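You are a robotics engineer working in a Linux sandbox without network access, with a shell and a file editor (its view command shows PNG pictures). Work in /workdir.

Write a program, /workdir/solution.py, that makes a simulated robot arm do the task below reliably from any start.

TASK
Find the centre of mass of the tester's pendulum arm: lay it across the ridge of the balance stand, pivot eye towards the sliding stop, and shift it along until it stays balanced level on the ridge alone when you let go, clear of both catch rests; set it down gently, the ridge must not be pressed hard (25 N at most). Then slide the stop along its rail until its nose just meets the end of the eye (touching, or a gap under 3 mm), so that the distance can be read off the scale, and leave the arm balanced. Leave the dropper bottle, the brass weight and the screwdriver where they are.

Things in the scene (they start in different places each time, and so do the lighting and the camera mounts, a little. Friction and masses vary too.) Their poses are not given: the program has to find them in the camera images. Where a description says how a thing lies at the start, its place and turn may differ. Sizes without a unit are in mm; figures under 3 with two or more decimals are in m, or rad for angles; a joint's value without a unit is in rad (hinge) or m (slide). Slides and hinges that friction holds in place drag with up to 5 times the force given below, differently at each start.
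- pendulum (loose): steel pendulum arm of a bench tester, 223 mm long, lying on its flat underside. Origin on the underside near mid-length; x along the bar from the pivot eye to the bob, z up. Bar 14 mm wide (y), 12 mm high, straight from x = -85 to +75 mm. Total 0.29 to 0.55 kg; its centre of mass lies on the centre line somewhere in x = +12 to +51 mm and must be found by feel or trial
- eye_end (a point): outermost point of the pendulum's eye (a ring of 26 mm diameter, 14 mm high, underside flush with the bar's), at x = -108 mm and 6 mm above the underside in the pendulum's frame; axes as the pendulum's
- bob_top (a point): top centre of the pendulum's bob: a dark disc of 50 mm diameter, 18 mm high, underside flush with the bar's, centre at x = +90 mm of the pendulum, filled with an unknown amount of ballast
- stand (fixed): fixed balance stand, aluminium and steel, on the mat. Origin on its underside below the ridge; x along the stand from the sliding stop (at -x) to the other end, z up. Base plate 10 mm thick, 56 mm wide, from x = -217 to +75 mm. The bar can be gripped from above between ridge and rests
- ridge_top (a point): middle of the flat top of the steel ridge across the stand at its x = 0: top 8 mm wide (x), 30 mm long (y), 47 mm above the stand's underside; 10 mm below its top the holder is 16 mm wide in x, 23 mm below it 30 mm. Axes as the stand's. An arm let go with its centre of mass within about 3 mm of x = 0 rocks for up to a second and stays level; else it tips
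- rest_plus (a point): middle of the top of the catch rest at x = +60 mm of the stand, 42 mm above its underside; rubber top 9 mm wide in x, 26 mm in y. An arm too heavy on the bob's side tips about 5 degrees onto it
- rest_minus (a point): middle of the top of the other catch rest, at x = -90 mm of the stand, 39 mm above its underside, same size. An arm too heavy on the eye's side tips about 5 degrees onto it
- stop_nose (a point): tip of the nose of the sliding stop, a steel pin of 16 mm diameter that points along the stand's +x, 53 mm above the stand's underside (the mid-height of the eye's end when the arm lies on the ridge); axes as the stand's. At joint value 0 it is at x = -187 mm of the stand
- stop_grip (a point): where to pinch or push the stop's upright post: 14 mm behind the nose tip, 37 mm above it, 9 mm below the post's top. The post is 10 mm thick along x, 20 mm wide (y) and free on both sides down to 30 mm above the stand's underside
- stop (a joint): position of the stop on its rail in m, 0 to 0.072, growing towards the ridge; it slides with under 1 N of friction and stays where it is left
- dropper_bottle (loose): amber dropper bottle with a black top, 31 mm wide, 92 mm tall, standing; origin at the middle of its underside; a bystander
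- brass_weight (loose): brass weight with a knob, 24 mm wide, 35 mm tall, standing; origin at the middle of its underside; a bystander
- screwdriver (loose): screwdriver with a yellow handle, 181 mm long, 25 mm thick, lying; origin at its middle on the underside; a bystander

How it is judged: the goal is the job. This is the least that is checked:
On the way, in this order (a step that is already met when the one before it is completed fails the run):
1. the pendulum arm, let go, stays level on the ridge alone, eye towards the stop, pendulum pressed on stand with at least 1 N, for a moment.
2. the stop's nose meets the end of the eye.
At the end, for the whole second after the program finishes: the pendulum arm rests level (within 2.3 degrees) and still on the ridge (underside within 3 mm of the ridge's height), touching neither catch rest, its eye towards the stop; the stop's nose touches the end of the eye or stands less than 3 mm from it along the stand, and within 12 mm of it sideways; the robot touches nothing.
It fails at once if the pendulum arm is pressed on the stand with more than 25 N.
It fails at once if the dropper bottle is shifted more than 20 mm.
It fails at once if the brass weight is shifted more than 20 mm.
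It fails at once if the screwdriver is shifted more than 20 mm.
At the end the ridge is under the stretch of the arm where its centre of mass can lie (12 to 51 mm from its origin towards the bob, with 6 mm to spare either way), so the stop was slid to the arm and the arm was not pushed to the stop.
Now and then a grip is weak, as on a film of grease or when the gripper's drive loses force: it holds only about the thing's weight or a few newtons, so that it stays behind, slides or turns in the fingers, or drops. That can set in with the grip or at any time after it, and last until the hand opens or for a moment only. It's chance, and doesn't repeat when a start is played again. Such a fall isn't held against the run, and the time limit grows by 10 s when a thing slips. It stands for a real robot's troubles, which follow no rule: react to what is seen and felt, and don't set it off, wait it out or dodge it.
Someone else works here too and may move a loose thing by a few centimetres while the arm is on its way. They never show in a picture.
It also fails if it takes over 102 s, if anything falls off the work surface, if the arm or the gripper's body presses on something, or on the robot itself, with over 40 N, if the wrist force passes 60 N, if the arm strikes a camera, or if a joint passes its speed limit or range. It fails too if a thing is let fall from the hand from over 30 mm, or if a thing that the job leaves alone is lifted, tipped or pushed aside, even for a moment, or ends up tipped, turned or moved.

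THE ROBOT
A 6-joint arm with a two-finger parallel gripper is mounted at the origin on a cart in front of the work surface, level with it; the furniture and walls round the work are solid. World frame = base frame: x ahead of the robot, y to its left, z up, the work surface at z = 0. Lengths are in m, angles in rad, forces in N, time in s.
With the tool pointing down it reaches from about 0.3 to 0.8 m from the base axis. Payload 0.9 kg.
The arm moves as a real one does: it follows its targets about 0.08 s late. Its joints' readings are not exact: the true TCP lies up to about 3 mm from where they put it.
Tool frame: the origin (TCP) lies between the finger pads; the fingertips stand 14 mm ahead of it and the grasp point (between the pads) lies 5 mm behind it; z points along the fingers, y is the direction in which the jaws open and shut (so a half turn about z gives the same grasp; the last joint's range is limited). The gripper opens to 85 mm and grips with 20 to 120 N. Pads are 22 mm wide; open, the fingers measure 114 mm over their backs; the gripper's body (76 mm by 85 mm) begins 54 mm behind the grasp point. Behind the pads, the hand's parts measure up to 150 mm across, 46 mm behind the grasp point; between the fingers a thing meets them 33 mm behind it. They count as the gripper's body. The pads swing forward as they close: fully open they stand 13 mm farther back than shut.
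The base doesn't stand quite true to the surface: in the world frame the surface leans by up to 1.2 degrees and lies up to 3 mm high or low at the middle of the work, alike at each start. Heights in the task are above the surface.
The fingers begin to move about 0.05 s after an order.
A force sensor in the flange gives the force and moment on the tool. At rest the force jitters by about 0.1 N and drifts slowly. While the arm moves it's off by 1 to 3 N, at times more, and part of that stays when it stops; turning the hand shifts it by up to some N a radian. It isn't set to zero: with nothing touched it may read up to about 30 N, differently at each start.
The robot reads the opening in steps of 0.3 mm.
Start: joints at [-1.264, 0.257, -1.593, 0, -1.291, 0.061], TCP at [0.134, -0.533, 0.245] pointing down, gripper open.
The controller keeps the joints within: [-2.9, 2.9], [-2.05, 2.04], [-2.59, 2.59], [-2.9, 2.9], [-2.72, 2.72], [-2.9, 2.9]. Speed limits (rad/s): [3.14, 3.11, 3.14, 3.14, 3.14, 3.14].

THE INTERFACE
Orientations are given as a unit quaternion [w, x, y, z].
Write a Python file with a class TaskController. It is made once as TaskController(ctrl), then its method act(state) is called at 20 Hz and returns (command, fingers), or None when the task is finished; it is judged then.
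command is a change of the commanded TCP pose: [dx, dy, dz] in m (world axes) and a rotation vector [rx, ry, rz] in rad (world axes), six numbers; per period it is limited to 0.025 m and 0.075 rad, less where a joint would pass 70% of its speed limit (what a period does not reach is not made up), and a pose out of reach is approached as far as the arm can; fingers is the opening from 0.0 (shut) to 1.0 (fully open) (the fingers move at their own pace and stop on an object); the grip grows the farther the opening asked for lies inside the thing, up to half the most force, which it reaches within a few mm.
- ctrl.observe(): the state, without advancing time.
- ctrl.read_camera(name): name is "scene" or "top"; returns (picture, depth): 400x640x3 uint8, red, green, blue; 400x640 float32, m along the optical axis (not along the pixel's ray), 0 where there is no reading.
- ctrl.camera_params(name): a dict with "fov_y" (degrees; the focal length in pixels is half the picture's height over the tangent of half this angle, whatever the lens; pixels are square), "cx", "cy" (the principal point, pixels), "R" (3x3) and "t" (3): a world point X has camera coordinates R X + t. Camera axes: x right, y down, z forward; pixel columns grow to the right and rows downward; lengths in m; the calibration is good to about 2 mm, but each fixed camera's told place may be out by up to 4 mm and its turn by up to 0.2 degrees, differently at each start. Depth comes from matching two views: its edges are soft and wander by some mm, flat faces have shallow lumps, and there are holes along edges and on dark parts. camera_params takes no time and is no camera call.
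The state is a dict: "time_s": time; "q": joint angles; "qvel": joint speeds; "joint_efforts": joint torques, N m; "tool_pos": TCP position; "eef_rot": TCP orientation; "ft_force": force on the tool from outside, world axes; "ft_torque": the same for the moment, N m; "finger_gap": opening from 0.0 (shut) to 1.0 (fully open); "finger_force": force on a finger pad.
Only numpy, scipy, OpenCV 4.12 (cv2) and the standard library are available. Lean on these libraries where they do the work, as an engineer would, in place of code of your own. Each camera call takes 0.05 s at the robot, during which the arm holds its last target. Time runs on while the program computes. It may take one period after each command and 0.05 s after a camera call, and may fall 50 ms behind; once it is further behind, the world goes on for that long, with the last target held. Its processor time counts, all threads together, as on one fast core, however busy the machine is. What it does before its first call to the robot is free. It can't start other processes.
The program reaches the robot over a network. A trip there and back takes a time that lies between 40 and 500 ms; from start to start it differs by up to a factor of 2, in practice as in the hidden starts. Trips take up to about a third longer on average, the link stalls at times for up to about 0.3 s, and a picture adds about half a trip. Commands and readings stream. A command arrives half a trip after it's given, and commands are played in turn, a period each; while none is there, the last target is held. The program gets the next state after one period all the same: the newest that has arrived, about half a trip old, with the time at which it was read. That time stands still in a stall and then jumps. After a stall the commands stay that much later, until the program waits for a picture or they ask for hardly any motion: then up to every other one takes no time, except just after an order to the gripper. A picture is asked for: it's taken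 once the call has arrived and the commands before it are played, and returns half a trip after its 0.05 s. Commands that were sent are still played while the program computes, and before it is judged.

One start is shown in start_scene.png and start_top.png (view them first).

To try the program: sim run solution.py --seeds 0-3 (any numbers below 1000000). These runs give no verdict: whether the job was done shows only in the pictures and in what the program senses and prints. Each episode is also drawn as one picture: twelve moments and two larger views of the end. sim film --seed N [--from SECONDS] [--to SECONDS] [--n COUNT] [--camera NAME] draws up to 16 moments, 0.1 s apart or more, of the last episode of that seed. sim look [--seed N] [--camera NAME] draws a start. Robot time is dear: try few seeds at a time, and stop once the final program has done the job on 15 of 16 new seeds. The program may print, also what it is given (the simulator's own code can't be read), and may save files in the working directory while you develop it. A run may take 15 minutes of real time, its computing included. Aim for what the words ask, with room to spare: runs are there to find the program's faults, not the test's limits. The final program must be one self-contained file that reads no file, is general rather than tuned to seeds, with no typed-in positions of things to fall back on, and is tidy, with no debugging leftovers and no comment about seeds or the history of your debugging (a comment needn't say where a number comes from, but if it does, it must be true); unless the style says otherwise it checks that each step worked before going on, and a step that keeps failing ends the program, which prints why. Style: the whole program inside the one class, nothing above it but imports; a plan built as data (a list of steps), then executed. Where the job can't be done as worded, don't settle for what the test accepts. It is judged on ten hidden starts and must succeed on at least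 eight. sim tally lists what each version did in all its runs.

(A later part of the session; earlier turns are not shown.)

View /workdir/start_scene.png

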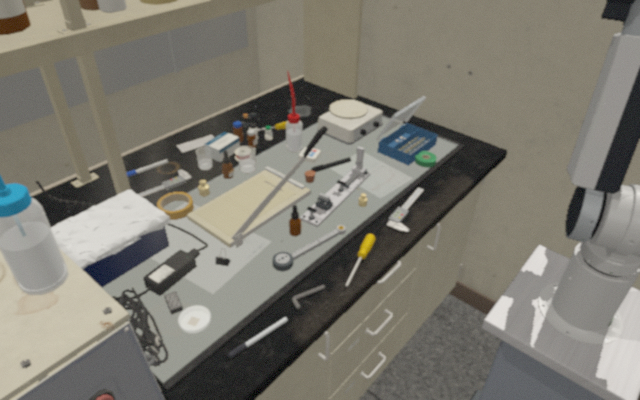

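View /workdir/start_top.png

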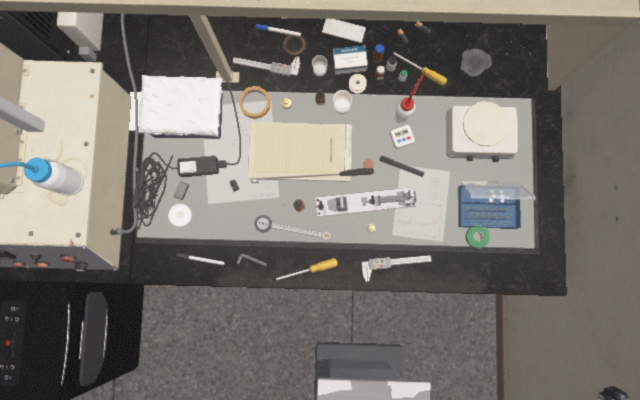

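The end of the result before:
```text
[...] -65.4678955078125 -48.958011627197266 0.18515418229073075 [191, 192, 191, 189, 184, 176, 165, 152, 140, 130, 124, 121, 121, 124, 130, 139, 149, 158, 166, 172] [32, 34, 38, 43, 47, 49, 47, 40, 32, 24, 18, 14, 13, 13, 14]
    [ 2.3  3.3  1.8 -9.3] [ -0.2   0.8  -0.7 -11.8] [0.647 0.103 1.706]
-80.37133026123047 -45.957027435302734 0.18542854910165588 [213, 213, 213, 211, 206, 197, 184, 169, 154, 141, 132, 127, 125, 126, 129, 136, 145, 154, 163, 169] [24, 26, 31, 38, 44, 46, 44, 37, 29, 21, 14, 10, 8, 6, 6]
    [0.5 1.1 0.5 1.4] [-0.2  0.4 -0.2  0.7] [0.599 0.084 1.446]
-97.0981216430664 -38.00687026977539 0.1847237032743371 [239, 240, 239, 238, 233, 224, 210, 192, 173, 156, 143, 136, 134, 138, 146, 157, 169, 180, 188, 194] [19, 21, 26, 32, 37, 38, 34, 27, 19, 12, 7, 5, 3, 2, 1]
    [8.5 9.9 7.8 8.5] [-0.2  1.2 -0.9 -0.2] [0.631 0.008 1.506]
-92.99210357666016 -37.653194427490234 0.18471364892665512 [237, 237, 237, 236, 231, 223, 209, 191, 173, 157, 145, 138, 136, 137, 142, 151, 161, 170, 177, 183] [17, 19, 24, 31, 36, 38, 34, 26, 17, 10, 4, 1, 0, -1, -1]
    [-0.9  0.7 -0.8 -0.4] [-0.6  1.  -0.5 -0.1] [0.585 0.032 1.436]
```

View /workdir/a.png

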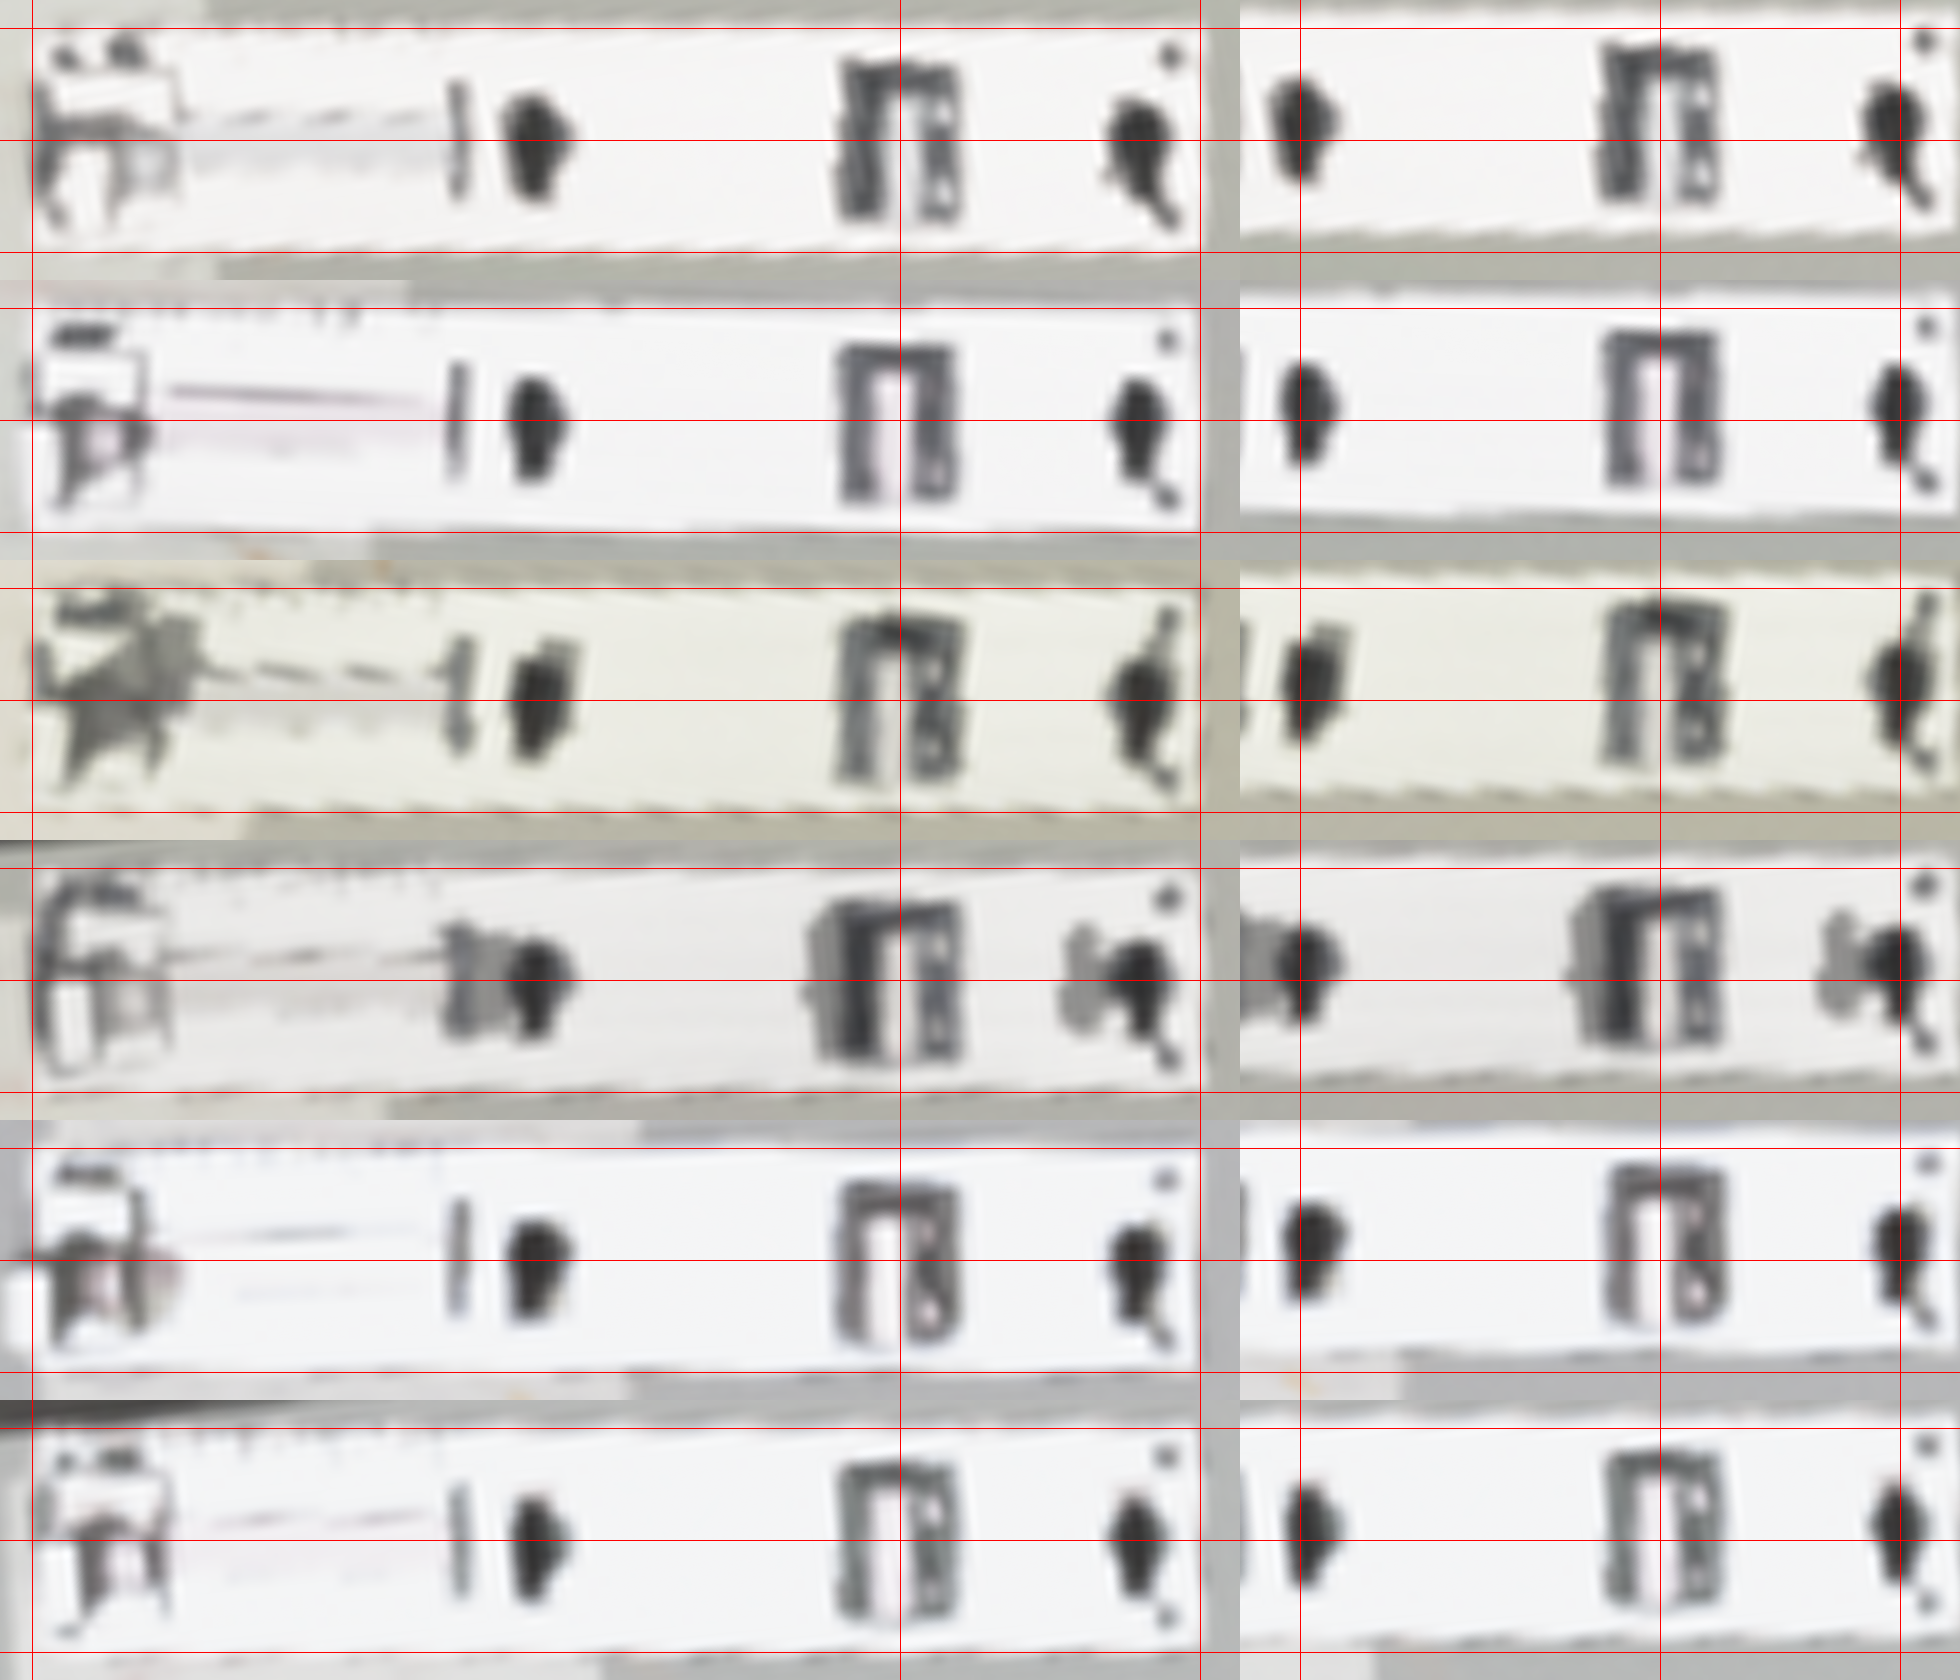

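```bash
cd /workdir; cat > exp1.py <<'E'
import numpy as np, pickle, cv2
from scipy.spatial.transform import Rotation as Ro
class TaskController:
    def __init__(s, ctrl):
        s.c=ctrl; s.g=s.run(); s.log=[]; s.pics=[]; s.tag=''; s.f=.4; s.p=None
    def act(s, st):
        s.st=st
        if s.p is None:
            s.p=st['tool_pos'].copy(); s.R=Ro.from_quat(np.roll(st['eef_rot'],-1))
        try: p,R=next(s.g)
        except StopIteration:
            pickle.dump((s.log,s.pics),open('/workdir/exp1.pkl','wb')); return None
        c=np.r_[p-s.p,(R*s.R.inv()).as_rotvec()]; s.p,s.R=p,R
        s.log.append((s.tag,st,p,s.f))
        return c,s.f
    def mv(s,p,yaw=None,T=1):
        p0,R0=s.p,s.R; R1=R0 if yaw is None else Ro.from_euler('xz',[np.pi,yaw]); r=(R1*R0.inv()).as_rotvec()
        n=int(T*20)
        for i in range(1,n+1):
            u=i/n;u=u*u*(3-2*u)
            yield p0+(np.array(p)-p0)*u,Ro.from_rotvec(r*u)*R0
    def w(s,T,tag=None):
        if tag:s.tag=tag
        for i in range(int(T*20)): yield s.p,s.R
    def pic(s):
        s.pics.append((s.tag,s.st,[(s.c.read_camera(n),s.c.camera_params(n)) for n in('top','scene')]))
    def down(s,v,thr,D):
        F=s.st['ft_force'][2]
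        for i in range(int(D/v*20)):
            if s.st['ft_force'][2]-F>thr:break
            yield s.p-[0,0,v/20],s.R
    def run(s):
        s.pic()
        a=1.51;u=np.array([np.cos(a),np.sin(a),0]);g=np.array([.582,.306,0])+.03*u
        s.tag='go';yield from s.mv([.42,-.2,.245],-.3,1.5)
        yield from s.mv(g+[0,0,.15],a,2);yield from s.w(.5);s.pic()
        yield from s.mv(g+[0,0,.045],a,1);yield from s.w(1,'hover');s.pic()
        s.tag='down';yield from s.down(.008,5,.04);yield from s.w(.8,'touched')
        s.tag='up';yield from s.mv(s.st['tool_pos']+[0,0,.003],None,.4);yield from s.w(1.5,'zero')
        z0=s.p[2]
        s.f=0;yield from s.w(1.5,'close');s.pic()
        s.tag='lift';yield from s.mv(s.p+[0,0,.005],None,1);yield from s.w(1.5,'weigh')
        s.tag='lower';yield from s.mv(s.p-[0,0,.005],None,1);yield from s.w(.7,'lowered')
        s.f=.3;yield from s.w(1.5,'open');s.f=0;yield from s.w(1.2,'close2')
        s.tag='lift2';yield from s.mv(s.p+[0,0,.005],None,.4);yield from s.w(1.5,'weigh2')
        s.tag='lift3';yield from s.mv(s.p+[0,0,.06],None,1);yield from s.w(1,'weigh3')
        s.tag='carry';yield from s.mv([.599,.084,s.p[2]],1.446,2);yield from s.w(1,'weigh4')
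        s.tag='pre';yield from s.mv([.599,.084,z0+.052],1.446,.7);yield from s.w(1.2,'weigh5')
        s.tag='set';yield from s.down(.002,3,.012);yield from s.w(1.2,'on')
        s.f=.3;yield from s.w(2,'rel');s.pic()
        s.tag='away';yield from s.mv(s.p+[0,0,.025],None,.6);yield from s.mv(s.p+[-.1,0,0],None,1);yield from s.w(.5);s.pic()
E
sim run exp1.py --seeds 3; cat > lg.py <<'E'
import pickle,numpy as np,sys,cv2
np.set_printoptions(suppress=True,linewidth=200)
log,pics=pickle.load(open('exp1.pkl','rb'))
for i,(tag,st,p,f) in enumerate(log):
    if i%(2 if tag in('set','on','touched','close','rel','lift') else 5)==0 and tag!='go':print(i,tag,'%.2f'%st['time_s'],(st['tool_pos']*1e3).round(2),round(p[2]*1e3,2),st['ft_force'].round(2),(st['ft_torque']*1e3).round(0),round(st['finger_gap']*85,1),round(st['finger_force'],1))
cv2.imwrite('a.png',np.vstack([np.hstack([cv2.resize(c[0][0][sl][...,::-1],None,fx=2,fy=2) for c,sl in zip(q[2],(np.s_[140:290,170:470],np.s_[160:310,170:470]))]) for q in pics[1:]]))
E
python3 lg.py
```

View /workdir/a.png

```text
seed 3: ran (45.04 s, 0.06 s of it while the program computed)
  peaks (forces smoothed over 0.04 s; joint_speed as a share of its limit): {'wrist_N': 44.67, 'joint_speed': 0.31}; upsets: ['pendulum was moved 25 mm at 3.2 s']
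seed 3 drawn, picture: /workdir/pics/film_7_3.png
1 run
100 hover 5.89 [583.48 335.79  56.19] 45.0 [-0.23 -0.43  0.5 ] [-1.  7. -8.] 34.0 0.0
105 hover 6.14 [583.66 335.55  44.93] 45.0 [ 0.62 -1.33  0.54] [-14. -22.  -7.] 34.0 0.0
110 hover 6.38 [583.66 335.57  44.92] 45.0 [ 0.56 -1.38  0.66] [-1. -8. -7.] 34.0 0.0
115 hover 6.64 [583.66 335.57  44.93] 45.0 [ 0.32 -1.31  0.69] [-16.   7.  -4.] 34.0 0.0
120 down 6.89 [583.66 335.56  44.92] 44.6 [ 0.63 -1.4   0.74] [-5. -6.  7.] 34.0 0.0
125 down 7.63 [583.87 335.7   44.92] 42.6 [ 0.69 -1.22  0.51] [ -7. -11. -14.] 34.0 0.0
130 down 7.88 [584.6  336.16  44.92] 40.6 [ 0.56 -1.56  0.8 ] [ 0.  0. -7.] 34.0 0.0
135 down 8.13 [584.51 336.1   43.19] 38.6 [ 0.06 -2.1   0.53] [-15.  14. -15.] 34.0 0.0
140 down 8.38 [583.95 335.76  39.51] 36.6 [ 0.34 -1.85  0.84] [-11.   3.   0.] 34.0 0.0
145 down 8.62 [583.89 335.71  37.36] 34.6 [ 0.6  -1.25  0.27] [-28.   6. -11.] 34.0 0.0
150 down 8.88 [583.87 335.69  35.23] 32.6 [ 0.29 -1.72  0.34] [-2.  0. -1.] 34.0 0.0
155 down 9.12 [583.86 335.69  33.28] 30.6 [ 0.59 -1.65  0.42] [-8.  8. -7.] 34.0 0.0
160 down 9.38 [583.86 335.68  31.2 ] 28.6 [ 0.1  -1.57  0.24] [-14.  10.  -7.] 34.0 0.0
165 down 9.63 [583.86 335.69  29.21] 26.6 [ 0.27 -1.41  0.66] [ -5.  12. -18.] 34.0 0.0
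170 down 9.88 [583.86 335.7   27.22] 24.6 [ 0.58 -1.73  0.85] [-17.  -5.  -3.] 34.0 0.0
175 down 10.13 [583.86 335.69  25.21] 22.6 [ 0.18 -1.51  0.81] [-13.  19. -10.] 34.0 0.0
180 down 10.38 [584.14 335.86  23.51] 20.6 [ 0.76 -1.65  1.6 ] [-26. -72.   4.] 34.0 0.5
185 down 10.63 [583.92 335.71  21.28] 18.6 [ 0.73 -1.43  1.53] [-22. -76.  -8.] 34.0 0.5
190 touched 10.88 [583.93 335.6   19.35] 17.0 [-0.4  -2.06  8.22] [-66. 195. -11.] 34.0 3.8
192 touched 10.97 [583.93 335.6   19.34] 17.0 [-0.7  -2.27  9.88] [-79. 271.   0.] 34.0 4.7
194 touched 11.08 [583.96 335.61  19.3 ] 17.0 [-2.45 -2.14 15.41] [-81. 658.  -6.] 34.0 7.5
196 touched 11.18 [583.95 335.61  19.3 ] 17.0 [-2.53 -2.08 15.66] [-93. 646.  -0.] 34.0 7.5
198 touched 11.28 [583.95 335.6   19.29] 17.0 [-2.58 -2.29 15.45] [-109.  654.  -15.] 34.0 7.5
200 touched 11.38 [583.95 335.6   19.3 ] 17.0 [-2.72 -2.18 15.55] [-87. 664.  -1.] 34.0 7.5
202 touched 11.47 [583.95 335.6   19.3 ] 17.0 [-2.68 -2.14 15.53] [-93. 650. -14.] 34.0 7.5
204 touched 11.57 [583.95 335.61  19.31] 17.0 [-2.81 -2.25 15.55] [-97. 646.   4.] 34.0 7.5
210 up 11.88 [583.94 335.6   19.29] 20.62 [-2.68 -2.15 15.72] [-101.  643.   -1.] 34.0 7.5
215 zero 12.13 [583.94 335.61  19.32] 22.29 [-1.68 -1.56 14.76] [ 29. 464.  -8.] 34.0 7.1
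220 zero 12.38 [583.92 335.59  19.36] 22.29 [ 0.57 -0.26  7.54] [254. -48. -22.] 34.0 3.7
225 zero 12.62 [583.91 335.59  19.35] 22.29 [ 0.63 -0.54  7.47] [250. -46. -18.] 34.0 3.7
230 zero 12.88 [583.92 335.6   19.35] 22.29 [ 0.81 -0.22  7.28] [253. -34. -14.] 34.0 3.7
235 zero 13.12 [583.91 335.58  19.35] 22.29 [ 0.44 -0.09  7.39] [260. -46. -11.] 34.0 3.7
240 zero 13.38 [583.91 335.59  19.34] 22.29 [ 0.74 -0.34  7.49] [264. -35. -10.] 34.0 3.7
244 close 13.58 [583.92 335.59  19.36] 22.29 [ 0.61 -0.19  7.33] [266. -43.  -5.] 34.0 3.7
246 close 13.68 [583.92 335.58  19.35] 22.29 [ 0.83 -0.25  7.55] [257. -51. -20.] 34.0 3.7
248 close 13.78 [583.92 335.58  19.35] 22.29 [ 0.67 -0.35  7.38] [258. -28.  -5.] 34.0 3.7
250 close 13.88 [583.91 335.43  20.26] 22.29 [-0.65 -1.5  14.88] [ 40. 222.  10.] 20.9 7.3
252 close 13.98 [583.92 335.44  20.41] 22.29 [-0.35 -1.1  12.16] [ 65. 110. -10.] 5.8 6.0
254 close 14.08 [583.82 335.37  20.25] 22.29 [ 0.37 -1.07  3.81] [ 21.  12. -19.] 0.0 1.8
256 close 14.18 [583.8  335.36  20.26] 22.29 [ 0.57 -0.63  3.49] [135. -73.  -6.] 0.0 1.6
258 close 14.27 [583.75 335.35  20.27] 22.29 [1.35 0.36 2.72] [ 274. -212.   -9.] 0.0 1.2
260 close 14.38 [583.28 335.02  20.33] 22.29 [ 0.49 -1.33  0.21] [-22.   5.  -8.] 0.0 0.0
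262 close 14.47 [583.17 334.95  20.86] 22.29 [ 0.55 -1.62  0.01] [-13.   3.  -1.] 0.0 0.0
264 close 14.57 [583.45 335.    21.57] 22.29 [ 0.08 -1.48  0.01] [-17.   1.   5.] 0.0 0.0
266 close 14.67 [583.69 334.93  22.06] 22.29 [ 0.22 -1.3  -0.23] [ -5.   6. -19.] 0.0 0.0
268 close 14.78 [583.81 334.92  22.34] 22.29 [-0.02 -1.55 -0.3 ] [-17.  -1.  -7.] 0.0 0.0
270 close 14.88 [583.85 334.94  22.46] 22.29 [-0.2  -1.33 -0.2 ] [-19.   3. -11.] 0.0 0.0
272 close 14.98 [583.77 334.9   22.52] 22.29 [ 0.11 -1.47 -0.15] [-24.  10. -10.] 0.0 0.0
274 lift 15.08 [583.79 334.91  22.56] 22.33 [-0.15 -1.47 -0.17] [ -9.  12. -11.] 0.0 0.0
276 lift 15.69 [583.72 334.99  22.57] 22.6 [ 0.13 -1.29  0.03] [-4. 14. -9.] 0.0 0.0
278 lift 15.79 [583.72 335.    22.57] 23.08 [ 0.17 -1.24  0.05] [-27.  21. -10.] 0.0 0.0
280 lift 15.90 [583.71 335.01  22.56] 23.7 [-0.1  -1.31 -0.03] [-21.  -0.  -3.] 0.0 0.0
282 lift 15.99 [583.63 334.94  22.89] 24.42 [ 0.47 -1.65 -0.23] [-20.  -4.  -1.] 0.0 0.0
284 lift 16.10 [583.63 334.95  23.55] 25.17 [ 0.4  -1.42 -0.56] [-22.  -2.  -5.] 0.0 0.0
286 lift 16.19 [583.57 334.9   24.1 ] 25.89 [ 0.38 -1.76 -0.1 ] [ -8.  -6. -13.] 0.0 0.0
288 lift 16.28 [583.66 334.95  24.83] 26.51 [ 0.55 -1.71  0.27] [-16.   7. -12.] 0.0 0.0
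290 lift 16.40 [583.85 335.21  25.89] 26.99 [ 0.02 -1.92 -0.07] [-21.   3.  -2.] 0.0 0.0
292 lift 16.50 [583.92 335.26  26.65] 27.26 [ 0.16 -1.64 -0.11] [-21.  -3.   9.] 0.0 0.0
295 weigh 16.65 [583.98 335.29  27.48] 27.29 [ 0.07 -1.5  -0.2 ] [-22.  16.  -8.] 0.0 0.0
300 weigh 16.90 [584.01 335.31  27.85] 27.29 [ 0.17 -1.65 -0.43] [-24.   9.   4.] 0.0 0.0
305 weigh 17.15 [584.   335.3   27.84] 27.29 [ 0.11 -1.77 -0.4 ] [-26.  14.   6.] 0.0 0.0
310 weigh 17.40 [584.   335.31  27.84] 27.29 [-0.2  -1.57 -0.69] [-23.  15.   2.] 0.0 0.0
315 weigh 17.65 [584.01 335.31  27.85] 27.29 [ 0.25 -1.55 -0.44] [-20.   9.  -8.] 0.0 0.0
320 weigh 17.90 [584.   335.31  27.84] 27.29 [ 0.04 -1.74 -0.37] [-20.   8. -14.] 0.0 0.0
325 lower 18.15 [584.   335.31  27.84] 27.15 [ 0.11 -1.58 -0.21] [-25.   2.  -1.] 0.0 0.0
330 lower 18.40 [584.   335.29  27.84] 25.89 [ 0.08 -1.6  -0.36] [-15.  10. -11.] 0.0 0.0
335 lower 18.64 [584.   335.3   27.84] 24.05 [ 0.12 -1.68 -0.39] [-17.   4.  -5.] 0.0 0.0
340 lower 18.90 [584.79 335.81  27.38] 22.6 [ 0.6  -1.59  0.17] [-15.  -1.  -0.] 0.0 0.0
345 lowered 19.15 [584.6  335.69  24.16] 22.29 [ 0.48 -1.5  -0.05] [-2.  5. -4.] 0.0 0.0
350 lowered 19.40 [584.6  335.68  23.44] 22.29 [ 0.35 -1.83  0.48] [-9. 12. -5.] 0.0 0.0
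355 lowered 19.65 [584.6  335.69  23.38] 22.29 [ 0.51 -1.74  0.76] [-14.   5. -18.] 0.0 0.0
360 open 19.88 [584.37 335.54  23.14] 22.29 [ 0.58 -1.47  0.66] [-19.  11.  -9.] 0.0 0.0
365 open 20.14 [584.08 335.36  22.9 ] 22.29 [ 0.43 -1.26  0.54] [-12. -10.  -7.] 20.6 0.0
370 open 20.40 [584.04 335.33  22.86] 22.29 [ 0.38 -1.2   0.61] [-8. 11.  0.] 25.6 0.0
375 open 20.65 [584.02 335.32  22.85] 22.29 [ 0.29 -1.37  0.69] [-13.   8.   2.] 25.6 0.0
380 open 20.90 [584.01 335.31  22.84] 22.29 [ 0.41 -1.51  0.4 ] [-6.  0. -1.] 25.6 0.0
385 open 21.15 [584.02 335.32  22.84] 22.29 [ 0.44 -1.4   0.57] [-13.   4. -13.] 25.6 0.0
390 close2 21.38 [584.02 335.33  22.85] 22.29 [ 0.49 -1.36  0.62] [-19.  -1.   3.] 25.6 0.0
395 close2 21.65 [584.03 335.32  22.85] 22.29 [ 0.27 -1.55  0.42] [-9. -8. -8.] 3.5 0.0
400 close2 21.90 [584.02 335.31  22.84] 22.29 [ 0.5  -1.38  0.51] [-12.  -2.  10.] 0.0 0.0
405 close2 22.13 [584.01 335.31  22.83] 22.29 [ 0.49 -1.24  0.56] [-16.  -0. -12.] 0.0 0.0
410 close2 22.40 [584.03 335.3   22.85] 22.29 [ 0.22 -1.4   0.6 ] [-17.   6.  -3.] 0.0 0.0
415 lift2 22.65 [584.03 335.33  22.86] 24.79 [ 0.44 -1.63  0.9 ] [ -3.  -5. -12.] 0.0 0.0
420 weigh2 22.90 [583.99 335.3   22.85] 27.29 [ 0.47 -1.12  0.72] [  6.   6. -10.] 0.0 0.0
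425 weigh2 23.15 [583.18 334.79  25.54] 27.29 [ 0.76 -1.37 -0.12] [-7. -9. -0.] 0.0 0.0
430 weigh2 23.40 [583.39 334.91  26.91] 27.29 [ 0.86 -1.65 -0.29] [-21.   3.  -6.] 0.0 0.0
435 weigh2 23.64 [583.43 334.93  27.24] 27.29 [ 0.7  -1.24 -0.38] [-21.   1. -15.] 0.0 0.0
440 weigh2 23.89 [583.53 334.99  27.4 ] 27.29 [ 0.92 -0.96 -0.15] [-21.   3.  -2.] 0.0 0.0
445 weigh2 24.13 [583.9  335.26  27.72] 27.29 [ 0.47 -1.36 -0.24] [-9.  2. -8.] 0.0 0.0
450 lift3 24.40 [583.98 335.28  27.77] 27.73 [ 0.33 -1.36 -0.21] [-20.   3. -17.] 0.0 0.0
455 lift3 24.65 [583.91 335.26  28.08] 40.25 [ 0.81 -1.38 -0.38] [-22.  -2.  -4.] 0.0 0.0
460 lift3 24.89 [583.92 335.24  39.32] 61.78 [ 0.22 -1.4  -0.43] [-29. -19. -15.] 0.0 0.0
465 lift3 25.15 [584.13 335.41  61.79] 81.05 [ 1.07 -1.64 -0.22] [-28.  -7. -12.] 0.0 0.0
470 weigh3 25.40 [584.24 335.34  81.37] 87.29 [ 0.62 -1.13  0.31] [-25.   1.  -4.] 0.0 0.0
475 weigh3 25.65 [584.17 335.31  88.16] 87.29 [ 0.44 -1.58 -0.47] [-15.   2.  -1.] 0.0 0.0
480 weigh3 25.90 [584.16 335.3   88.15] 87.29 [ 0.47 -1.62 -0.21] [-29.  13. -19.] 0.0 0.0
485 weigh3 26.15 [584.16 335.3   88.16] 87.29 [ 0.63 -1.43 -0.35] [-27.  -7.  -8.] 0.0 0.0
490 carry 26.38 [584.16 335.3   88.16] 87.29 [ 0.52 -1.52 -0.37] [-17.   9.  -0.] 0.0 0.0
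495 carry 26.65 [584.16 335.31  88.16] 87.29 [ 0.28 -1.8  -0.47] [-27.   7.  15.] 0.0 0.0
500 carry 26.89 [584.31 323.32  87.85] 87.29 [ 1.11 -0.85 -0.2 ] [ 4. 13. -7.] 0.0 0.0
505 carry 27.15 [586.73 290.24  88.05] 87.29 [ 0.24 -1.05 -0.24] [-13. -27.  -4.] 0.0 0.0
510 carry 27.39 [589.21 249.79  88.01] 87.29 [0.44 0.05 0.4 ] [ 1. -0. -6.] 0.0 0.0
515 carry 27.65 [592.1  201.65  87.98] 87.29 [ 0.5  -1.55 -0.14] [-11.  -6.  -7.] 0.0 0.0
520 carry 27.90 [594.81 156.    87.93] 87.29 [ 1.02  0.3  -1.15] [-13.  -8.  -7.] 0.0 0.0
525 carry 28.15 [597.12 117.21  87.88] 87.29 [ 1.36 -1.26 -1.17] [-20.   2.   0.] 0.0 0.0
530 weigh4 28.40 [598.66  91.17  87.84] 87.29 [ 0.8  -1.36  0.5 ] [-26.  -9. -12.] 0.0 0.0
535 weigh4 28.65 [599.12  83.42  87.84] 87.29 [ 0.55 -0.95 -0.22] [-11. -16.  -5.] 0.0 0.0
540 weigh4 28.90 [599.14  83.42  87.85] 87.29 [ 0.75 -0.93  0.14] [ -9. -11.  -4.] 0.0 0.0
545 weigh4 29.15 [599.13  83.42  87.84] 87.29 [ 0.64 -0.93 -0.05] [ -3. -11.  -9.] 0.0 0.0
550 pre 29.40 [599.13  83.43  87.84] 87.1 [ 0.64 -0.74  0.15] [-14.  -5.  16.] 0.0 0.0
555 pre 29.64 [599.13  83.48  87.82] 82.18 [ 0.45 -0.82 -0.27] [-17.  16.  -8.] 0.0 0.0
560 pre 29.90 [600.08  83.73  86.08] 75.83 [ 1.06 -1.77  0.73] [-12.  -5.  -2.] 0.0 0.0
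565 weigh5 30.15 [599.22  83.55  77.26] 74.29 [ 0.15 -1.47  0.35] [-11. -11.  -6.] 0.0 0.0
570 weigh5 30.40 [599.07  83.52  74.87] 74.29 [ 0.6  -1.54  0.49] [-8. -7. -6.] 0.0 0.0
575 weigh5 30.65 [599.07  83.52  74.87] 74.29 [ 0.61 -1.5   0.37] [ -5.   1. -21.] 0.0 0.0
580 weigh5 30.88 [599.07  83.52  74.87] 74.29 [ 0.68 -1.66  0.38] [-26. -12.  -1.] 0.0 0.0
585 weigh5 31.15 [599.07  83.52  74.88] 74.29 [ 0.81 -1.54  0.28] [-29.  -7.  -8.] 0.0 0.0
588 set 31.29 [599.07  83.51  74.87] 74.19 [ 0.66 -1.48  0.44] [-15. -11. -13.] 0.0 0.0
590 set 31.40 [599.07  83.52  74.88] 73.99 [ 0.62 -1.49  0.43] [-24.   6.  -8.] 0.0 0.0
592 set 31.49 [599.07  83.52  74.88] 73.79 [ 0.63 -1.5   0.27] [-22. -14. -11.] 0.0 0.0
594 set 31.60 [599.07  83.51  74.69] 73.59 [ 0.52 -1.66  0.64] [-28.   3. -14.] 0.0 0.0
596 set 31.69 [599.13  83.54  74.41] 73.39 [ 0.49 -1.51  0.68] [-13.   1.  -3.] 0.0 0.0
598 set 31.80 [599.17  83.54  74.23] 73.19 [ 0.58 -1.71  0.43] [-13.  -6. -14.] 0.0 0.0
600 set 31.90 [599.22  83.7   74.12] 72.99 [ 0.61 -1.5   0.35] [-23. -18. -14.] 0.0 0.0
602 set 32.00 [599.27  83.84  74.  ] 72.79 [ 0.73 -1.55  0.36] [-12.   3.   9.] 0.0 0.0
604 set 32.10 [599.08  83.8   73.67] 72.59 [ 0.32 -1.64  0.29] [  4.   1. -12.] 0.0 0.0
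606 set 32.20 [599.02  83.8   73.42] 72.39 [ 0.42 -1.39  0.25] [-7.  7. -8.] 0.0 0.0
608 set 32.30 [599.04  83.8   73.25] 72.19 [ 0.35 -1.38  0.5 ] [-10.   1. -14.] 0.0 0.0
610 set 32.40 [599.04  83.8   73.06] 71.99 [ 0.2  -1.68  0.4 ] [ -3.   3. -16.] 0.0 0.0
612 set 32.48 [599.04  83.8   72.89] 71.79 [ 0.43 -1.67  0.18] [-3. -6.  7.] 0.0 0.0
614 set 32.60 [599.05  83.8   72.66] 71.59 [ 0.35 -1.8   0.42] [ -1.  -6. -12.] 0.0 0.0
616 set 32.70 [599.05  83.8   72.46] 71.39 [ 0.34 -1.72  0.63] [-11.  -4.   2.] 0.0 0.0
618 set 32.80 [599.05  83.81  72.26] 71.19 [ 0.12 -1.74  0.7 ] [ -5.  -2. -11.] 0.0 0.0
620 set 32.90 [599.06  83.8   72.06] 70.99 [ 0.61 -1.86  0.7 ] [  2.   8. -11.] 0.0 0.0
622 set 33.00 [599.05  83.8   71.85] 70.79 [ 0.37 -1.6   0.72] [-5. -2. -4.] 0.0 0.0
624 set 33.10 [599.05  83.8   71.66] 70.59 [ 0.55 -1.34  0.82] [ -4. -11. -15.] 0.0 0.0
626 set 33.20 [599.05  83.8   71.46] 70.39 [ 0.38 -1.28  0.57] [ -2.   6. -12.] 0.0 0.0
628 set 33.30 [599.05  83.8   71.26] 70.19 [ 0.66 -1.11  0.58] [ -7. -17.  -6.] 0.0 0.0
630 set 33.40 [599.04  83.82  71.05] 69.99 [ 0.45 -1.56  0.58] [-19.   1.  -8.] 0.0 0.0
632 set 33.50 [599.05  83.79  70.86] 69.79 [ 0.29 -1.7   0.69] [-16.  -5. -19.] 0.0 0.0
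634 set 33.60 [599.05  83.81  70.67] 69.59 [ 0.32 -1.54  0.35] [-21.  -3.  -4.] 0.0 0.0
636 set 33.70 [599.04  83.8   70.45] 69.39 [ 0.45 -1.27  0.51] [ -7.  -5. -13.] 0.0 0.0
638 set 33.80 [599.05  83.8   70.26] 69.19 [ 0.54 -1.38  0.38] [-14.  -1.  -7.] 0.0 0.0
640 set 33.90 [599.04  83.8   70.06] 68.99 [ 0.41 -1.27  0.44] [ -5. -21. -19.] 0.0 0.0
642 set 34.00 [599.05  83.81  69.87] 68.79 [ 0.49 -1.4   0.56] [  6.  -2. -10.] 0.0 0.0
644 set 34.09 [599.05  83.79  69.67] 68.59 [ 0.38 -1.44  0.37] [ -5.   1. -14.] 0.0 0.0
646 set 34.18 [599.04  83.8   69.49] 68.39 [ 0.6  -1.38  0.62] [-14.   5. -14.] 0.0 0.0
648 set 34.29 [599.05  83.8   69.27] 68.19 [ 0.64 -1.38  0.25] [-1.  8. -7.] 0.0 0.0
650 set 34.38 [599.05  83.8   69.09] 67.99 [ 0.43 -1.16  0.37] [ -4.  -4. -10.] 0.0 0.0
652 set 34.50 [599.04  83.8   68.85] 67.79 [ 0.49 -1.33  0.45] [ -3. -10.  -2.] 0.0 0.0
654 set 34.60 [599.05  83.8   68.66] 67.59 [ 0.76 -1.18  0.36] [-16.  -5.  -2.] 0.0 0.0
656 set 34.70 [599.05  83.8   68.46] 67.39 [ 0.77 -1.22  0.46] [ -4. -10.   1.] 0.0 0.0
658 set 34.79 [599.05  83.81  68.27] 67.19 [ 0.6  -1.16  0.41] [-12.  -1.   3.] 0.0 0.0
660 set 34.90 [599.05  83.8   68.06] 66.99 [ 0.72 -1.33  0.57] [ -3. -15.  -1.] 0.0 0.0
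662 set 35.00 [599.04  83.8   67.86] 66.79 [ 0.82 -1.3   0.46] [-11.   2.  -9.] 0.0 0.0
664 set 35.10 [599.05  83.8   67.66] 66.59 [ 0.32 -1.48  0.5 ] [-23. -17.   6.] 0.0 0.0
666 set 35.20 [599.05  83.81  67.47] 66.39 [ 0.66 -1.43  0.37] [-14. -12. -19.] 0.0 0.0
668 set 35.29 [599.05  83.8   67.27] 66.19 [ 0.28 -1.35  0.65] [-20. -11.   1.] 0.0 0.0
670 set 35.40 [599.04  83.8   67.05] 65.99 [ 0.41 -1.38  0.59] [ -8.  -1. -28.] 0.0 0.0
672 set 35.50 [599.05  83.8   66.86] 65.79 [ 0.15 -1.64  0.59] [-8. -2. -5.] 0.0 0.0
674 set 35.60 [599.04  83.8   66.66] 65.59 [ 0.32 -1.59  0.59] [-22.   7.  -9.] 0.0 0.0
676 set 35.68 [599.04  83.8   66.49] 65.39 [ 0.77 -1.43  0.81] [ -4.   5. -16.] 0.0 0.0
678 set 35.79 [599.06  83.8   66.28] 65.19 [ 0.95 -1.71  0.82] [-17.  -8.   2.] 0.0 0.0
680 set 35.90 [599.05  83.81  66.06] 64.99 [ 0.7  -1.39  0.6 ] [-15.   7. -10.] 0.0 0.0
682 set 36.00 [599.05  83.8   65.86] 64.79 [ 0.78 -1.21  0.75] [-17.  -4.  -6.] 0.0 0.0
684 set 36.10 [599.05  83.81  65.66] 64.59 [ 0.6  -1.37  0.46] [-9. -2. -7.] 0.0 0.0
686 set 36.18 [599.06  83.8   65.49] 64.39 [ 0.46 -1.11  0.52] [-16.  -2.  -3.] 0.0 0.0
688 set 36.30 [599.05  83.8   65.26] 64.19 [ 0.5  -1.27  0.65] [-19.   4. -16.] 0.0 0.0
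690 set 36.39 [599.05  83.8   65.08] 63.99 [ 0.18 -1.47  0.45] [ 7.  1. -6.] 0.0 0.0
692 set 36.50 [599.05  83.8   64.86] 63.79 [ 0.21 -1.36  0.78] [ -1.  -9. -10.] 0.0 0.0
694 set 36.60 [599.04  83.79  64.65] 63.59 [ 0.36 -1.38  0.51] [-12.  -4.  -2.] 0.0 0.0
696 set 36.70 [599.05  83.81  64.46] 63.39 [ 0.28 -1.15  0.55] [ 3. -1. -8.] 0.0 0.0
698 set 36.80 [599.05  83.8   64.25] 63.19 [ 0.49 -1.47  0.56] [-14.  -2. -13.] 0.0 0.0
700 set 36.90 [599.05  83.8   64.06] 62.99 [ 0.15 -1.66  0.52] [-14.   5.  -0.] 0.0 0.0
702 set 37.00 [599.06  83.8   63.87] 62.79 [ 0.2  -1.64  0.5 ] [  4.  -6. -11.] 0.0 0.0
704 set 37.10 [599.05  83.8   63.66] 62.59 [ 0.74 -1.41  0.63] [-13.   5.  -1.] 0.0 0.0
706 set 37.19 [599.04  83.79  63.47] 62.39 [ 0.65 -1.19  0.55] [ -5. -13.  -2.] 0.0 0.0
708 on 37.30 [599.04  83.8   63.25] 62.29 [ 0.69 -1.21  0.92] [-9. -3.  0.] 0.0 0.0
710 on 37.40 [599.04  83.79  63.05] 62.29 [ 0.77 -1.37  0.91] [-5.  3. -1.] 0.0 0.0
712 on 37.48 [599.06  83.81  62.9 ] 62.29 [ 0.85 -1.39  0.79] [-24.  -7. -20.] 0.0 0.0
714 on 37.58 [599.03  83.79  62.81] 62.29 [ 0.85 -1.27  0.69] [-4. -5. -8.] 0.0 0.0
716 on 37.70 [599.03  83.8   62.8 ] 62.29 [ 0.98 -1.41  0.69] [-11. -10. -19.] 0.0 0.0
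718 on 37.80 [599.03  83.8   62.8 ] 62.29 [ 0.61 -1.26  0.9 ] [-3. -7. -7.] 0.0 0.0
720 on 37.88 [599.02  83.8   62.81] 62.29 [ 0.85 -1.33  0.62] [-14.  -3. -12.] 0.0 0.0
722 on 37.98 [599.03  83.79  62.81] 62.29 [ 0.79 -1.39  0.81] [-16.  -6. -17.] 0.0 0.0
724 on 38.10 [599.03  83.8   62.8 ] 62.29 [ 0.48 -1.35  0.55] [ -4. -11.  -7.] 0.0 0.0
726 on 38.20 [599.03  83.8   62.82] 62.29 [ 0.67 -1.45  0.81] [  2. -14. -18.] 0.0 0.0
728 on 38.28 [599.02  83.8   62.8 ] 62.29 [ 0.78 -1.55  0.55] [ -8. -17. -15.] 0.0 0.0
730 on 38.39 [599.03  83.8   62.81] 62.29 [ 0.77 -1.34  0.66] [-10.   4. -18.] 0.0 0.0
732 rel 38.50 [599.02  83.81  62.8 ] 62.29 [ 0.85 -1.28  0.63] [ -7. -13. -18.] 0.0 0.0
734 rel 38.60 [599.03  83.78  62.79] 62.29 [ 0.71 -1.3   0.67] [-10.  -8. -18.] 0.0 0.0
736 rel 38.70 [599.03  83.79  62.8 ] 62.29 [ 0.79 -1.41  0.73] [-15.   8. -19.] 0.6 0.0
738 rel 38.79 [596.98  84.02  62.36] 62.29 [-17.3    1.27  14.83] [ 497. 3038.  -57.] 13.1 8.4
740 rel 38.90 [591.65  84.6   61.57] 62.29 [-29.95   7.43  30.5 ] [1463. 5347.  -80.] 25.0 16.0
742 rel 38.98 [591.61  84.61  61.56] 62.29 [-30.77   7.72  30.86] [1497. 5533.  -81.] 25.3 16.5
744 rel 39.09 [591.61  84.59  61.55] 62.29 [-30.7    7.66  30.91] [1493. 5528.  -96.] 25.3 16.5
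746 rel 39.18 [591.62  84.6   61.55] 62.29 [-30.52   7.59  30.84] [1496. 5535.  -69.] 25.3 16.5
748 rel 39.30 [591.63  84.59  61.56] 62.29 [-30.34   7.68  30.82] [1504. 5533.  -87.] 25.3 16.5
750 rel 39.40 [591.62  84.59  61.56] 62.29 [-30.61   7.65  30.88] [1496. 5524.  -86.] 25.3 16.5
752 rel 39.49 [591.63  84.6   61.56] 62.29 [-30.63   7.66  30.86] [1508. 5521.  -68.] 25.3 16.5
754 rel 39.58 [591.61  84.6   61.54] 62.29 [-30.57   7.64  31.01] [1493. 5541.  -78.] 25.3 16.5
756 rel 39.70 [591.62  84.59  61.55] 62.29 [-30.66   7.91  30.96] [1496. 5522.  -83.] 25.3 16.5
758 rel 39.80 [591.62  84.61  61.56] 62.29 [-30.49   7.53  30.96] [1487. 5542.  -95.] 25.3 16.5
760 rel 39.90 [591.62  84.59  61.55] 62.29 [-30.59   7.72  30.68] [1497. 5544.  -83.] 25.3 16.5
762 rel 40.00 [591.62  84.59  61.55] 62.29 [-30.82   7.88  30.79] [1481. 5524.  -74.] 25.3 16.5
764 rel 40.08 [591.62  84.6   61.55] 62.29 [-30.54   7.82  30.96] [1498. 5528.  -87.] 25.3 16.5
766 rel 40.20 [591.61  84.6   61.55] 62.29 [-30.83   7.53  31.06] [1487. 5522.  -74.] 25.3 16.5
768 rel 40.30 [591.62  84.59  61.55] 62.29 [-30.74   7.85  30.93] [1508. 5535.  -79.] 25.3 16.5
770 rel 40.39 [591.62  84.6   61.56] 62.29 [-30.52   7.75  30.92] [1498. 5532.  -81.] 25.3 16.5
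775 away 41.16 [591.6   84.6   61.53] 68.78 [-30.54   7.6   30.89] [1501. 5528.  -97.] 25.3 16.5
780 away 41.41 [591.21  84.6   62.35] 83.39 [-19.1    6.43   1.17] [1530. 3787.  -24.] 25.3 10.4
785 away 41.66 [596.25  84.18  76.25] 87.29 [ 0.41 -1.57 -0.57] [-22.  -9.  -6.] 25.6 0.0
790 away 41.89 [598.65  84.09  87.39] 87.29 [ 0.62 -1.89  0.26] [-22. -23.  -1.] 25.6 0.0
795 away 42.14 [578.18  82.07  87.91] 87.29 [ 1.31 -1.16 -0.12] [-15. -23. -12.] 25.6 0.0
800 away 42.39 [542.56  82.3   88.47] 87.29 [ 0.45 -0.58  0.36] [ -2. -10. -21.] 25.6 0.0
805 away 42.65 [509.53  82.49  88.89] 87.29 [-0.04 -1.16  1.07] [-13.  13.  -1.] 25.6 0.0
810 away 42.89 [499.31  83.46  88.52] 87.29 [ 0.62 -1.57  0.04] [-21.   3. -10.] 25.6 0.0
```

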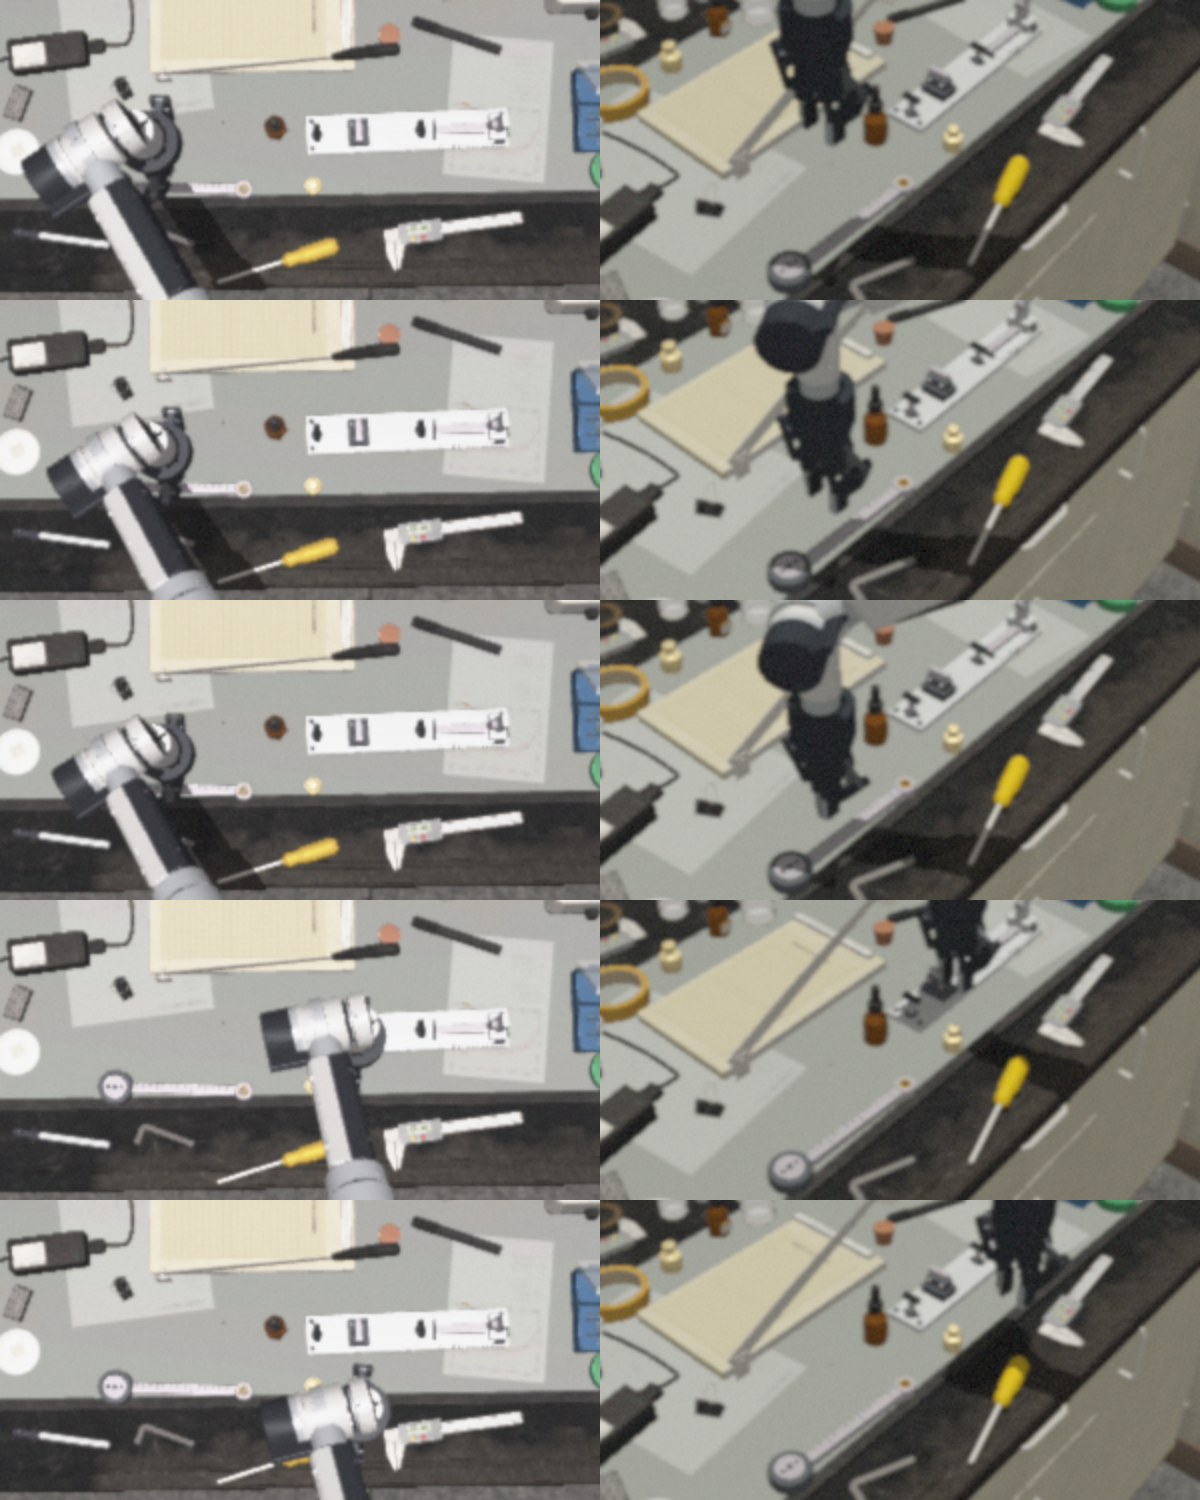

